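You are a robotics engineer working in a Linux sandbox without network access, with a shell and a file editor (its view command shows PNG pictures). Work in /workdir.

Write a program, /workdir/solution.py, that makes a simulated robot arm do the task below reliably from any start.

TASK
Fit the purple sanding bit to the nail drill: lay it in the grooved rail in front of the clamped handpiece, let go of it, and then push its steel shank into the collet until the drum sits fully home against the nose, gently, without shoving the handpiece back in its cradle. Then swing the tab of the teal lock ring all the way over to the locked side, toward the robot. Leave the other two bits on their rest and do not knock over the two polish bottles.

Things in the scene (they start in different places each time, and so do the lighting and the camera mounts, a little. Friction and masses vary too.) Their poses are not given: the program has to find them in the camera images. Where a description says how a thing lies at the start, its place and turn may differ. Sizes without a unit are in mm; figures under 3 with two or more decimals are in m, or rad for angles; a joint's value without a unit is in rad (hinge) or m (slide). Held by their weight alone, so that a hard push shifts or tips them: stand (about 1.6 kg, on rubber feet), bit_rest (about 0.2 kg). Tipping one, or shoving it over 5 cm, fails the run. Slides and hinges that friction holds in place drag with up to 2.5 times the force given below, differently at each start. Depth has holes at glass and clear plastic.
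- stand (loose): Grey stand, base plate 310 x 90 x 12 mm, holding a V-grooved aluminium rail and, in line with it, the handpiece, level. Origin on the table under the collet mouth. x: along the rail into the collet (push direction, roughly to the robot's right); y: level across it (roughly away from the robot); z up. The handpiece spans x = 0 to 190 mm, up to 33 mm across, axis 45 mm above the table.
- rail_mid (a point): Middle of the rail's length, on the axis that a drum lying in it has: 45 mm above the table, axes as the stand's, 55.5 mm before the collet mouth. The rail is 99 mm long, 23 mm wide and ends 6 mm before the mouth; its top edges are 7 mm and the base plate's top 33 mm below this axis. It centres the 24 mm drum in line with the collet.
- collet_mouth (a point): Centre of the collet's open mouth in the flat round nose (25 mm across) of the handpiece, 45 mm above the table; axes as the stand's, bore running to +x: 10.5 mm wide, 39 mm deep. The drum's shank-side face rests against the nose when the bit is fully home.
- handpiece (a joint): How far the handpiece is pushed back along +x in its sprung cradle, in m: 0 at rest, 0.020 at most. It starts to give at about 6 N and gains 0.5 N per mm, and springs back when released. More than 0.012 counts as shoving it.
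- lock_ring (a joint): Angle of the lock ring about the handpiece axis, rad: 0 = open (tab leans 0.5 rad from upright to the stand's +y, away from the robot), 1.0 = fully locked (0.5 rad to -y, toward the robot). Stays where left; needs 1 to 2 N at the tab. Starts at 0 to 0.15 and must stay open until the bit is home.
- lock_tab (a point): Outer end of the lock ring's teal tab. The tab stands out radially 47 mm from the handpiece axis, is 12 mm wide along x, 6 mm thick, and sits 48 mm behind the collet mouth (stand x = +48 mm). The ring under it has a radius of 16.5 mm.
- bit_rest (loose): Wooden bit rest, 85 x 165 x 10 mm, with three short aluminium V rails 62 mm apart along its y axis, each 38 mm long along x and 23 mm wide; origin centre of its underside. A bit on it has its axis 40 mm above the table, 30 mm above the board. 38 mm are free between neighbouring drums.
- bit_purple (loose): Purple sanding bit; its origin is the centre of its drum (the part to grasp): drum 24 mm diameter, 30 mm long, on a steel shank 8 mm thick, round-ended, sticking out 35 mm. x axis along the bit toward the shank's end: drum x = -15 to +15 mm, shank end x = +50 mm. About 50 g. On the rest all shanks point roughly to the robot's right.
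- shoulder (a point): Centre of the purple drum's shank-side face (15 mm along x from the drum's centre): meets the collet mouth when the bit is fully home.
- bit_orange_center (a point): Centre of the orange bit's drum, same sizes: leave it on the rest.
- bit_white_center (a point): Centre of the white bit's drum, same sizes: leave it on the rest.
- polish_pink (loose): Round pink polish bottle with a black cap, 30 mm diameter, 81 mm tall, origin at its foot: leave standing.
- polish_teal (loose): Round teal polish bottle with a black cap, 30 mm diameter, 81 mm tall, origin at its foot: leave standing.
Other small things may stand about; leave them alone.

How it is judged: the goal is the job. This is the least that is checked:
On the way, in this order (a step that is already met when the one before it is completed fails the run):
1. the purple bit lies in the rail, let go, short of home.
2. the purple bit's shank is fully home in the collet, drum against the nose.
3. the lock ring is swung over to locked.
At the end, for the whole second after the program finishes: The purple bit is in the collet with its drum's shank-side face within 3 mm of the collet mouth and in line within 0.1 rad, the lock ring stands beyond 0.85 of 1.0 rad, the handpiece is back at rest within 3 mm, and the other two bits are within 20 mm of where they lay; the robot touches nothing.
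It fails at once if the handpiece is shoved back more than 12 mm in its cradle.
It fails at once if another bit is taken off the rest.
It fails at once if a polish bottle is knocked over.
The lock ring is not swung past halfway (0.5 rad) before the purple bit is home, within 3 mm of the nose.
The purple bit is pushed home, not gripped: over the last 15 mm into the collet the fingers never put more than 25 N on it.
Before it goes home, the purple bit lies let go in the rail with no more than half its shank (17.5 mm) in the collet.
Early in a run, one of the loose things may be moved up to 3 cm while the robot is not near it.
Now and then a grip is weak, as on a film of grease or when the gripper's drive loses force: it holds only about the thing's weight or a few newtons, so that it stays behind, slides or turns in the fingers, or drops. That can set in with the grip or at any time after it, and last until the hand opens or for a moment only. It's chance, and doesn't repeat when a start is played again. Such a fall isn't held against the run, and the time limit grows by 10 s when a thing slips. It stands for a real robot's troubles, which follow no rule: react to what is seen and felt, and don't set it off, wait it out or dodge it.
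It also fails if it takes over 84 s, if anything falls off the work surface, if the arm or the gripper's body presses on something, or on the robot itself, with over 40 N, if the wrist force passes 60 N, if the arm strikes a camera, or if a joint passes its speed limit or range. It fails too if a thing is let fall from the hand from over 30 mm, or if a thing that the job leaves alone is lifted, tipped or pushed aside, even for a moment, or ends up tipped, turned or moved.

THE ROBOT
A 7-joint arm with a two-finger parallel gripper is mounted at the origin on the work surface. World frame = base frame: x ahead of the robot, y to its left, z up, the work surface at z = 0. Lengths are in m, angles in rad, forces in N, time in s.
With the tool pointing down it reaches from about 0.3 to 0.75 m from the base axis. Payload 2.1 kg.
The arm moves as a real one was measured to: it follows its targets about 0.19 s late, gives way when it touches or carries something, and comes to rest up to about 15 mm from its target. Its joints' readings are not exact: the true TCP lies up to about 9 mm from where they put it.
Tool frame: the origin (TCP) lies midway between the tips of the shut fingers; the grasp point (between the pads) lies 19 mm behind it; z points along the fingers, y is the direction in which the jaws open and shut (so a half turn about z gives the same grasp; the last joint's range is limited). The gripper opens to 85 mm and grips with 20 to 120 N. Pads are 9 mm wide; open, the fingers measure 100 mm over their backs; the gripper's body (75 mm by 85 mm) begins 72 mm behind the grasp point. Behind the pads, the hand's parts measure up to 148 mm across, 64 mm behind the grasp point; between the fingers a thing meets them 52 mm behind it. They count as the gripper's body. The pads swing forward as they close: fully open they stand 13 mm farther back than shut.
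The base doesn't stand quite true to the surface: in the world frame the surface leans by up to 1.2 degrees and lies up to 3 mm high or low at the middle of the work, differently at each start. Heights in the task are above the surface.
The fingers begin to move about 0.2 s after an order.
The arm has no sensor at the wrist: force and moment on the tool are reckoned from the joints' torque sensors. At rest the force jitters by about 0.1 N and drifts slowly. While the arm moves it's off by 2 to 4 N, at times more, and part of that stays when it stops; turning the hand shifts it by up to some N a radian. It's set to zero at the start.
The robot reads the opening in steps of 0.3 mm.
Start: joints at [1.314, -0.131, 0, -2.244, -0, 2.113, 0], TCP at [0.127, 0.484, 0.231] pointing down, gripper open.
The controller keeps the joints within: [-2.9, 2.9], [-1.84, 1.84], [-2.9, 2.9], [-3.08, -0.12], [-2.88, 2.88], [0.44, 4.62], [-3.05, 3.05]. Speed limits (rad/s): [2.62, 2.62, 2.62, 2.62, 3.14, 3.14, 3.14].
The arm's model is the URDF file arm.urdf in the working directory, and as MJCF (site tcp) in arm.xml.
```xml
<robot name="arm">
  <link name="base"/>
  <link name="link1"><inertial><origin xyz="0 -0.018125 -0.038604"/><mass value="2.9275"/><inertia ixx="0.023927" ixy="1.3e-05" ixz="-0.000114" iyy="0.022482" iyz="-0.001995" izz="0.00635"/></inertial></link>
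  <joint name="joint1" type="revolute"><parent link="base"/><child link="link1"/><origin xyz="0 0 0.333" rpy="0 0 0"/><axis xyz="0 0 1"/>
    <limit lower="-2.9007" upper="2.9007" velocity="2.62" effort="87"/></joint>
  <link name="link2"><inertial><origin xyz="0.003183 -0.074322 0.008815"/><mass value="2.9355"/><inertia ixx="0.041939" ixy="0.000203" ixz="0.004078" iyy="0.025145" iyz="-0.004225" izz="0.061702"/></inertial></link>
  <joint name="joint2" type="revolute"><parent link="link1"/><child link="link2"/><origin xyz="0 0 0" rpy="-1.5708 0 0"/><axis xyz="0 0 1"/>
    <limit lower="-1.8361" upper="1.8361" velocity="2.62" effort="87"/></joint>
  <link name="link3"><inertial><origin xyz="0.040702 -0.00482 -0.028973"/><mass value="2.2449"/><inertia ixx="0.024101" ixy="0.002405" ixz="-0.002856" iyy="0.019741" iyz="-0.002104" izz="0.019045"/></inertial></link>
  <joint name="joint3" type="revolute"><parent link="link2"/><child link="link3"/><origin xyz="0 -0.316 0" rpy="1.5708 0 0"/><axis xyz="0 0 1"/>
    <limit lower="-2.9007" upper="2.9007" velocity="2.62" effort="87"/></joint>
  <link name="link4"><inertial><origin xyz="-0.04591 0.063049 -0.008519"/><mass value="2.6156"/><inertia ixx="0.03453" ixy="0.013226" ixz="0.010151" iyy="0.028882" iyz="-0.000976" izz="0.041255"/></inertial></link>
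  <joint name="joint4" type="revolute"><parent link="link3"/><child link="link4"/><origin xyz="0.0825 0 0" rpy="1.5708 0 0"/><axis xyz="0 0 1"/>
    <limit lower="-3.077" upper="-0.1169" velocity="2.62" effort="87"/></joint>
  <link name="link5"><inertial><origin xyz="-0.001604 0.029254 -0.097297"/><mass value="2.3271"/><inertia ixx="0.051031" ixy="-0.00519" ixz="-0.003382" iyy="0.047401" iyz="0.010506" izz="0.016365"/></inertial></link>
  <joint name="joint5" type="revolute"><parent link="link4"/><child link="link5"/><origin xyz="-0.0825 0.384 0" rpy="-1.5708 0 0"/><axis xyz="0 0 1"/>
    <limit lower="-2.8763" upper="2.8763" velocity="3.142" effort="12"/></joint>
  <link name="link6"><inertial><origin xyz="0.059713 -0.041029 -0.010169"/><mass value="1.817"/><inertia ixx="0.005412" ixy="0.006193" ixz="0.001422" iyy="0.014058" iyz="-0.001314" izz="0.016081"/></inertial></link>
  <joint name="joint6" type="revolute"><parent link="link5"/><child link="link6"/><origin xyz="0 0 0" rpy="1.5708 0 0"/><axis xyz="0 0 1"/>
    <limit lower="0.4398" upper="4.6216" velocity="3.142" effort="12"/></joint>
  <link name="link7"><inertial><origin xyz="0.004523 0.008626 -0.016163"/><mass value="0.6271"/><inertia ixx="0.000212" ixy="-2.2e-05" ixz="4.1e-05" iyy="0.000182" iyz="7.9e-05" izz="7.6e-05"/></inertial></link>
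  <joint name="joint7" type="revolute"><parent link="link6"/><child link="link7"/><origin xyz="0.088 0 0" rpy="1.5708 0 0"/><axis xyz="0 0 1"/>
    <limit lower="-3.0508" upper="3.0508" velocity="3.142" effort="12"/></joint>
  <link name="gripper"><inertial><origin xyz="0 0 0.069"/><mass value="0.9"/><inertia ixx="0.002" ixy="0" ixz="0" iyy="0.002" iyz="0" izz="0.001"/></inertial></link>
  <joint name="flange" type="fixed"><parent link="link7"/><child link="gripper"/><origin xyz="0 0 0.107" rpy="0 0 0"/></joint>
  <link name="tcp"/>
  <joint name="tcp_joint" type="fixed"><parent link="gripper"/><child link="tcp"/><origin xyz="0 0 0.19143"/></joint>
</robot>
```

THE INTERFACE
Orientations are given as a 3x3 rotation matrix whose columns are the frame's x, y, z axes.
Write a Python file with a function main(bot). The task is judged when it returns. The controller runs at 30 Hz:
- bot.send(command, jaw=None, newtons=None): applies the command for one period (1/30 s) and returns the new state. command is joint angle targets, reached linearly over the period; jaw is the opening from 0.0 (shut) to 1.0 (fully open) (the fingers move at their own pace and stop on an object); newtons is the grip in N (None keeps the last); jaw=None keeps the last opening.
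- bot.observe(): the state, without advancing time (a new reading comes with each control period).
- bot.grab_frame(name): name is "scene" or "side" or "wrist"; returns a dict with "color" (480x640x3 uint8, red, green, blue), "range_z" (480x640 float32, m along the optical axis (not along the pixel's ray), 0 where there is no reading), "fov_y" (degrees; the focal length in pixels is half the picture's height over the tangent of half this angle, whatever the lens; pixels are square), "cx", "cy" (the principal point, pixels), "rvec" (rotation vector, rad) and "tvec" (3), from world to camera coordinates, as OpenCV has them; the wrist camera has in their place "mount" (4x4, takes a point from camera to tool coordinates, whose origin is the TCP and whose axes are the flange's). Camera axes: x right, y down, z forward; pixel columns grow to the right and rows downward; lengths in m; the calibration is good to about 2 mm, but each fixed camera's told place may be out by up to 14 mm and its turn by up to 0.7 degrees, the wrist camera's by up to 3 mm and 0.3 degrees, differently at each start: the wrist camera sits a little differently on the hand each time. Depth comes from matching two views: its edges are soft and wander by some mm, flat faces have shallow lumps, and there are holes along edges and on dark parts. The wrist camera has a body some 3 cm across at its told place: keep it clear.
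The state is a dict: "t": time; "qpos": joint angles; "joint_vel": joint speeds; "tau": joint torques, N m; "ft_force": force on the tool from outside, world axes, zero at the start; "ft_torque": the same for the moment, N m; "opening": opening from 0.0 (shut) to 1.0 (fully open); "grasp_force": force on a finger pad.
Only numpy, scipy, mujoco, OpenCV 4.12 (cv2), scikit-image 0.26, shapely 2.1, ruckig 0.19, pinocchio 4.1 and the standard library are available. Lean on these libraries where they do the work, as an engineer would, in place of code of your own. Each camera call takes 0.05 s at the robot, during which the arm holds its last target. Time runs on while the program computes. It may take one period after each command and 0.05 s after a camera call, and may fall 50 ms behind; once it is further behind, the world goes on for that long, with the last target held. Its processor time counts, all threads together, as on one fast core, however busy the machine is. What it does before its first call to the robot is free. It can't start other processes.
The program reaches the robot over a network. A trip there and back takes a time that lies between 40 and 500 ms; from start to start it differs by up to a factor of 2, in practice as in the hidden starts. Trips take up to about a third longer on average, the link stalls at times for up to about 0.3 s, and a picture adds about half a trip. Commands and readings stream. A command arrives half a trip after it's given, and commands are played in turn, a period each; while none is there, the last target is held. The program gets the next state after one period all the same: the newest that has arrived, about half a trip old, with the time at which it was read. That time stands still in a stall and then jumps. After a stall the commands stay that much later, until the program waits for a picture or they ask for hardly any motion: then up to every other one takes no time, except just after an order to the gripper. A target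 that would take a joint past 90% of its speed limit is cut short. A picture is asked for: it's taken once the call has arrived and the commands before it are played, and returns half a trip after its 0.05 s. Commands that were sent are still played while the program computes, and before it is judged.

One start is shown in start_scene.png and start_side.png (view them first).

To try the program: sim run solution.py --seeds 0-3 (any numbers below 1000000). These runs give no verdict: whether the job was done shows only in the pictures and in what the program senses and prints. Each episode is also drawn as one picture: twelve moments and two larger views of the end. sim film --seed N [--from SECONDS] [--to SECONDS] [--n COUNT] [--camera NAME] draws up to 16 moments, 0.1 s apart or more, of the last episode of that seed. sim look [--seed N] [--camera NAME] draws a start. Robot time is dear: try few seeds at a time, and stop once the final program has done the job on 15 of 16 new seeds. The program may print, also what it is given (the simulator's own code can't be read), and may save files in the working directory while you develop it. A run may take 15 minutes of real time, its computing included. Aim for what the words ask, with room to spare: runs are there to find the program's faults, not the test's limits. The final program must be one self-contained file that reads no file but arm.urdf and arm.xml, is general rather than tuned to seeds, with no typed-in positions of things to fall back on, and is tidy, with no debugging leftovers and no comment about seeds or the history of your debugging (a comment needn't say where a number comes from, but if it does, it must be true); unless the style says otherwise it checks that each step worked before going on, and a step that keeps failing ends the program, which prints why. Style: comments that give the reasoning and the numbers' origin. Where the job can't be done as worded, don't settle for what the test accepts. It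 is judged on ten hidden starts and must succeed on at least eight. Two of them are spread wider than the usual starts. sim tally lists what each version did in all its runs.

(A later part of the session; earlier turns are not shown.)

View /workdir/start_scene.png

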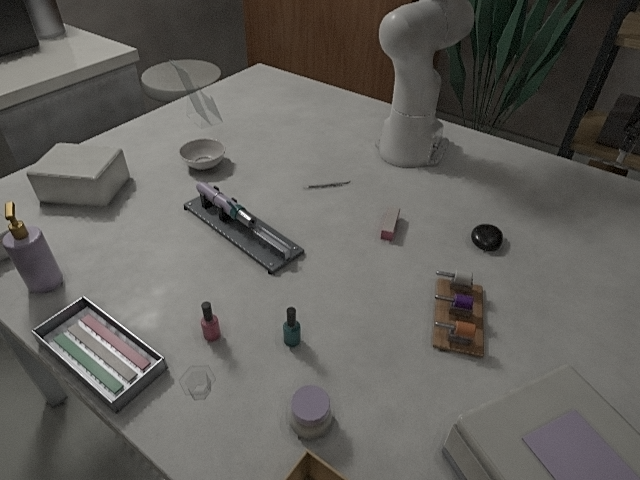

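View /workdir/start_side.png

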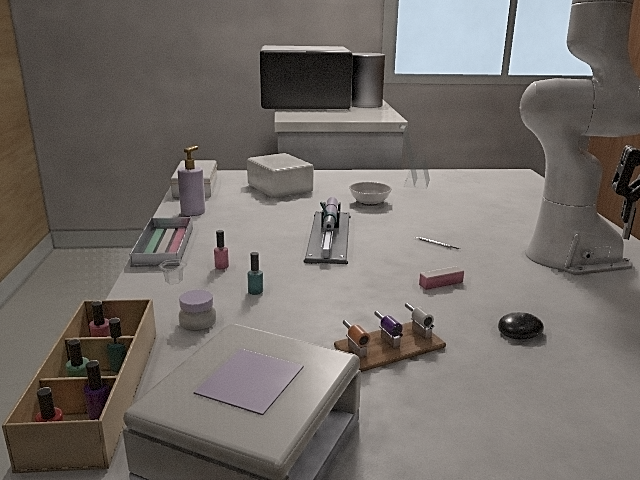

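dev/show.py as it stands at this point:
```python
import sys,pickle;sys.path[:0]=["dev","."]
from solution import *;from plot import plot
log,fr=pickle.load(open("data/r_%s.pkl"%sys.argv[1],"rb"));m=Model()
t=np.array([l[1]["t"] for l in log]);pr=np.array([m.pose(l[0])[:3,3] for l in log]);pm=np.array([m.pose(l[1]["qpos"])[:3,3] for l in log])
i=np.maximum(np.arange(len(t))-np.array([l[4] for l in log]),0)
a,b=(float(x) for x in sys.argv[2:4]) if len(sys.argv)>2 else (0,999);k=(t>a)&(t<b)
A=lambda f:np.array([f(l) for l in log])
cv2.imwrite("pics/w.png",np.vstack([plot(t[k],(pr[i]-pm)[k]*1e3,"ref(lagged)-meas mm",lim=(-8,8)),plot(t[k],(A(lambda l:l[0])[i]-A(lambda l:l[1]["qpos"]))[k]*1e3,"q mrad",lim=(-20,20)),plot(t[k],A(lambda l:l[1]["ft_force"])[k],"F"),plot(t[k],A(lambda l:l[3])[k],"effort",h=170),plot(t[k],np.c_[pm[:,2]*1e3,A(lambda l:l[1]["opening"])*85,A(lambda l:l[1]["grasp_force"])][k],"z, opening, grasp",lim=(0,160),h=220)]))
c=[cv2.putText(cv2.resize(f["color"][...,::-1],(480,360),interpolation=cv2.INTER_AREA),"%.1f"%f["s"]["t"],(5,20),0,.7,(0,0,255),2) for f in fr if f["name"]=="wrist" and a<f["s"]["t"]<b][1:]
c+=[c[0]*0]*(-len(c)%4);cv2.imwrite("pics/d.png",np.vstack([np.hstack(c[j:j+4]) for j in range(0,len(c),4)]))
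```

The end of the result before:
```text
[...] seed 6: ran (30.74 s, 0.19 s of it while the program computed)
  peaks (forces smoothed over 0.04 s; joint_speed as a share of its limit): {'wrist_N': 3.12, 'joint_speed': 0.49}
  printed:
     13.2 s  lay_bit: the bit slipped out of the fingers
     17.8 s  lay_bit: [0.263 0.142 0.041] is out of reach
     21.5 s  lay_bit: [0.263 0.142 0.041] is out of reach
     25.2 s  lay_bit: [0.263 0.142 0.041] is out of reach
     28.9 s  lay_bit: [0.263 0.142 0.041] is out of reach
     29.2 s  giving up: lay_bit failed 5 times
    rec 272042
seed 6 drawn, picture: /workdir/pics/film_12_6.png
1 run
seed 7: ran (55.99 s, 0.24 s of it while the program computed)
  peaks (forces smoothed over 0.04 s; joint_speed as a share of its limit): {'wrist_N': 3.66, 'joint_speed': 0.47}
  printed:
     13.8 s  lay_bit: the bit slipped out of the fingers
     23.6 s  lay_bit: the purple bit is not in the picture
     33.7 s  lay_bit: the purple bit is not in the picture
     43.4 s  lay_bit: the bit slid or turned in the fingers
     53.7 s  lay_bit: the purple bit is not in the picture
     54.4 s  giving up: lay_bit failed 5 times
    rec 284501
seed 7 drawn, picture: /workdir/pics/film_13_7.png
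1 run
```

```bash
cd /workdir; for k in 272042 284501 316594; do python dev/replay.py $k | cut -c1-215; python dev/show.py $k; cp pics/d.png pics/d_$k.png; done
```

View /workdir/pics/d_284501.png

View /workdir/pics/film_12_6.png

```text
mount fix [0.6 0.5 1.9] lag 11
  3.5 open 85.1 v 0.001 bit [517.7 314.6  46.3] h 39.6 tool [-20.    2.5 104.3] ax [-100.     0.4    0.9]
  4.7 open 85.1 v 0.001 bit [516.3 314.1  46.3] h 39.8 tool [ 1.5 -2.5 62.8] ax [-100.     1.4    0.8]
  6.0 open 46.0 v 0.002 bit [514.7 314.5  46.1] h 39.7 tool [ 6.  -2.3 18.7] ax [-100.    1.    0.]
  9.8 open 20.3 v 0.001 bit [514.3 314.7  50. ] h 43.6 tool [ 5.1 -0.7 -6.6] ax [-100.    -0.3   -0. ]
 13.2 open 0.0 v 0.001 the purple bit is not in the picture | stand [ 524.5 -150.5   50.9] yaw -1.640 ringL 16.7 nose 99.0 ang -0.00 | the purple bit is not in the picture
 16.3 open 85.1 v 0.002 bit [262.1 147.5  20.9] h 11.7 tool [-20.6  -3.1 130.2] ax [-87.9  47.6   0.5]
 17.8 open 85.1 v 0.001 bit [261.  147.1  21.1] h 11.8 tool [-0.3 -1.3 93.1] ax [-99.9  -3.1   0.9]
 19.9 open 85.1 v 0.001 bit [262.  147.5  21.1] h 11.8 tool [-17.5   0.4 130.2] ax [-87.7  48.    1. ]
 21.5 open 85.1 v 0.001 bit [261.  147.1  21. ] h 11.8 tool [-0.3 -1.1 93.4] ax [-100.    -1.4    0.4]
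 23.7 open 85.1 v 0.001 bit [262.  147.4  20.9] h 11.7 tool [-19.   -1.9 129.4] ax [-87.8  47.9   0.6]
 25.2 open 85.1 v 0.001 bit [261.  147.1  21. ] h 11.8 tool [-0.3 -1.1 93.2] ax [-100.    -3.     0.3]
 27.4 open 85.1 v 0.001 bit [262.1 147.5  21. ] h 11.7 tool [-18.3   0.8 130.4] ax [-87.4  48.6   0.1]
 28.9 open 85.1 v 0.001 bit [261.  147.   21.1] h 11.9 tool [-0.4 -1.1 93.3] ax [-100.    -2.6    0. ]
mount fix [ 0.7 -0.9  0. ] lag 12
  3.2 open 85.1 v 0.001 bit [406.2 321.2  46.5] h 40.1 tool [-25.2  19.8 104.2] ax [-87.4  48.5   2.7]
  4.7 open 85.1 v 0.001 bit [405.1 319.7  46.3] h 39.8 tool [ 0.8 -1.8 65.2] ax [-100.    -2.1    0.5]
  6.1 open 46.0 v 0.000 bit [403.9 319.2  46.3] h 39.9 tool [ 6.2 -1.2 18.9] ax [-100.    -0.2    0.1]
 10.4 open 20.3 v 0.001 bit [403.4 319.3  51. ] h 44.5 tool [ 5.4 -0.6 -6.8] ax [-100.     0.2    0.5]
 13.8 open 0.0 v 0.001 bit [551.9 -25.   26.9] h 24.5 tool [-41.1   2.8  98.9] ax [-99.8   4.2   4.8] | stand [583.2 -40.4  48.1] yaw -1.727 ringL 17.2 nose 99.0 ang 0.03 drum [ -9.8 -33.9 -20.5]
 15.6 open 85.1 v 0.001 bit [551.9 -25.6  26.9] h 24.1 tool [-26.3  22.3 123. ] ax [-98.5 -16.4   4.5] | stand [583.4 -40.6  48.5] yaw -1.725 ringL 16.7 nose 99.0 ang 0.03 drum [ -9.5 -34.  -20.8]
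 16.9 open 85.1 v 0.001 bit [550.3 -26.1  26.3] h 24.0 tool [-1.3 -2.8 81.1] ax [-100.    -1.3    0.1] | stand [582.1 -41.2  48.1] yaw -1.725 ringL 16.9 nose 99.0 ang 0.02 drum [ -9.6 -34.4 -20.9]
 18.4 open 14.0 v 0.001 bit [542.4 -25.6  26.8] h 24.8 tool [22.5 -7.9 18.7] ax [-100.     0.4    0.4] | stand [579.9 -40.6  47.9] yaw -1.721 ringL 16.7 nose 99.0 ang 0.02 drum [ -8.8 -40.  -20. ]
 22.4 open 3.8 v 0.001 the purple bit is not in the picture | stand [579.2 -40.3  48.1] yaw -1.721 ringL 17.1 nose 99.0 ang 0.01 | the purple bit is not in the picture
 26.1 open 85.1 v 0.001 bit [550.6 -25.5  26.8] h 24.1 tool [-27.6  22.4 123.5] ax [-97.3 -22.8   2.6] | stand [583.4 -40.6  48.5] yaw -1.725 ringL 16.9 nose 99.0 ang 0.02 drum [ -9.3 -35.1 -20.8]
 27.4 open 85.1 v 0.001 bit [549.  -26.   26.3] h 24.1 tool [ 0.  -3.5 80.6] ax [-100.     0.3    0.8] | stand [581.8 -41.   48.1] yaw -1.726 ringL 16.6 nose 99.0 ang 0.02 drum [ -9.3 -35.3 -20.8]
 28.9 open 20.0 v 0.001 bit [545.7 -25.9  26.5] h 24.4 tool [23.6 -3.4 19.2] ax [-100.    -1.5    0.4] | stand [579.8 -40.6  48. ] yaw -1.723 ringL 16.9 nose 99.0 ang 0.01 drum [ -9.  -36.8 -20.6]
 32.5 open 3.8 v 0.001 the purple bit is not in the picture | stand [578.6 -40.2  48. ] yaw -1.717 ringL 17.1 nose 99.0 ang -0.00 | the purple bit is not in the picture
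 36.1 open 85.1 v 0.001 bit [550.7 -25.4  26.7] h 24.0 tool [-28.2  22.2 123.8] ax [-97.  -24.1   2.5] | stand [583.4 -40.4  48.5] yaw -1.726 ringL 16.7 nose 99.0 ang 0.03 drum [ -9.2 -35.3 -20.9]
 37.4 open 85.1 v 0.001 bit [548.9 -25.9  26.3] h 24.0 tool [-1.8 -3.4 80.5] ax [-100.     0.6    0.1] | stand [581.8 -40.9  48.1] yaw -1.727 ringL 16.7 nose 99.0 ang 0.02 drum [ -9.3 -35.3 -20.9]
 38.9 open 20.0 v 0.001 bit [545.7 -25.7  26.4] h 24.2 tool [22.6 -3.3 19.2] ax [-100.    -1.4    0.3] | stand [579.7 -40.6  48. ] yaw -1.721 ringL 16.9 nose 99.0 ang 0.01 drum [ -9.3 -36.7 -20.7]
 42.1 open 7.3 v 0.001 bit [544.6 -30.9  28.2] h 26.1 tool [18.1 -0.  -3.6] ax [-99.9  -2.2  -4.4] | stand [578.8 -40.3  48. ] yaw -1.719 ringL 16.9 nose 99.0 ang -0.00 drum [  8.  -28.8  -8.4]
 46.0 open 85.1 v 0.001 bit [551.2 -24.8  26.7] h 24.0 tool [-29.8  21.2 124. ] ax [-97.4 -22.7   2.5] | stand [583.5 -40.6  48.5] yaw -1.727 ringL 16.9 nose 99.0 ang 0.02 drum [-10.  -34.9 -21. ]
 47.3 open 85.1 v 0.001 bit [549.3 -25.5  26.4] h 24.2 tool [-1.7 -3.3 80.6] ax [-100.    -0.2    1.2] | stand [582.  -41.   48.1] yaw -1.725 ringL 16.7 nose 99.0 ang 0.03 drum [ -9.8 -35.3 -20.8]
 48.7 open 20.0 v 0.001 bit [546.4 -25.4  26.5] h 24.4 tool [22.2 -3.4 19.1] ax [-100.    -1.5    0.5] | stand [579.4 -40.5  48. ] yaw -1.719 ringL 16.9 nose 99.0 ang 0.01 drum [ -9.7 -35.8 -20.6]
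 52.6 open 3.8 v 0.001 the purple bit is not in the picture | stand [578.6 -40.3  48. ] yaw -1.716 ringL 17.0 nose 99.0 ang -0.00 | the purple bit is not in the picture
mount fix [ 2.8  0.6 -1.3] lag 8
  3.0 open 85.1 v 0.002 bit [425.7 283.8  44.5] h 39.7 tool [-12.1   4.  106.2] ax [-99.2 -11.9   2.8]
  4.1 open 85.1 v 0.001 bit [424.3 283.6  44.7] h 39.8 tool [ 1.3 -2.8 63.3] ax [-100.     2.2    0.3]
  5.2 open 46.0 v 0.001 bit [423.1 283.7  44.6] h 39.8 tool [ 5.8 -2.2 18.8] ax [-100.    -1.1   -0.1]
  8.7 open 20.6 v 0.001 bit [422.8 284.3  49.9] h 45.1 tool [ 4.9 -0.6 -6.9] ax [-100.     0.4   -0. ]
 11.1 open 0.0 v 0.001 bit [502.1  30.3  11.3] h 11.7 tool [-82.2 -57.3 115. ] ax [ -8.2 -99.6   1.6] | stand [567.7  72.9  46.5] yaw -1.687 ringL 17.2 nose 99.0 ang 0.04 drum [ 45.5 -60.3 -32.5]
 12.7 open 85.1 v 0.001 bit [501.7  28.3  12.6] h 11.9 tool [-19.4   7.1 137.7] ax [  5.7 -99.8   2.8] | stand [566.8  72.8  47.5] yaw -1.690 ringL 17.1 nose 99.0 ang 0.02 drum [ 57.9 -60.  -32.4]
 15.2 open 85.1 v 0.001 bit [499.8  29.2  12.4] h 11.9 tool [-2.5 -0.2 94. ] ax [-100.     1.8    0.9] | stand [564.7  73.6  47.2] yaw -1.722 ringL 17.2 nose 99.0 ang -0.01 drum [ 59.5 -59.1 -32.2]
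 16.6 open 46.0 v 0.001 bit [497.9  30.4  12.2] h 11.8 tool [ 2.4 -1.3 20.3] ax [-100.     0.4   -0.2] | too little of the rail and the handpiece shows
 19.9 open 20.6 v 0.001 bit [497.3  31.1  17.3] h 16.9 tool [ 4.4 -0.6 -7. ] ax [-100.     0.1   -0. ] | too little of the rail and the handpiece shows
 22.9 open 20.6 v 0.001 bit [568.1 108.5 132.7] h 130.7 tool [ 4.4 -0.5 -7. ] ax [-100.    -0.8    0.3] | stand [568.2  72.8  46.5] yaw -1.692 ringL 16.7 nose 99.0 ang 0.04 drum [-36.7  -2.6  85.7]
 24.5 open 20.6 v 0.001 bit [575.3 131.9  66.4] h 64.1 tool [ 4.3 -0.5 -7.1] ax [-100.    -0.3    0.7] | stand [566.7  74.1  46.4] yaw -1.680 ringL 17.4 nose 99.0 ang 0.05 drum [-58.6   2.6  19.1]
 27.7 open 40.0 v 0.001 bit [574.8 133.4  47.7] h 45.2 tool [-7.6  0.8 55.7] ax [-100.    -2.3    1. ] | stand [568.   74.   46.6] yaw -1.685 ringL 17.5 nose 99.0 ang 0.05 drum [-59.7   0.    0.2]
 28.7 open 0.0 v 0.001 bit [574.9 133.4  47.7] h 45.2 tool [-7.3  0.6 55.5] ax [-100.     0.2    0.7] | stand [567.9  74.   46.6] yaw -1.683 ringL 17.5 nose 99.0 ang 0.05 drum [-59.7   0.3   0.2]
 36.2 open 0.0 v 0.002 bit [569.4  86.9  47.5] h 45.7 tool [-53.6  -0.9  53.5] ax [-97.9  12.9 -15.8] | stand [567.8  73.9  46.6] yaw -1.685 ringL 17.4 nose 99.0 ang 0.05 drum [-14.5  -0.2   0.2]
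 38.1 open 0.0 v 0.001 the purple bit is not in the picture | stand [567.4  71.7  45.9] yaw -1.692 ringL 17.1 nose 99.0 ang 0.07 | the purple bit is not in the picture
 46.0 open 0.0 v 0.001 bit [569.2  86.8  47.8] h 45.8 tool [-24.4  15.   70.8] ax [-97.9  13.8 -14.9] | stand [567.3  73.5  46.8] yaw -1.689 ringL 17.1 nose 99.0 ang 1.00 drum [-14.6   0.    0.1]
```

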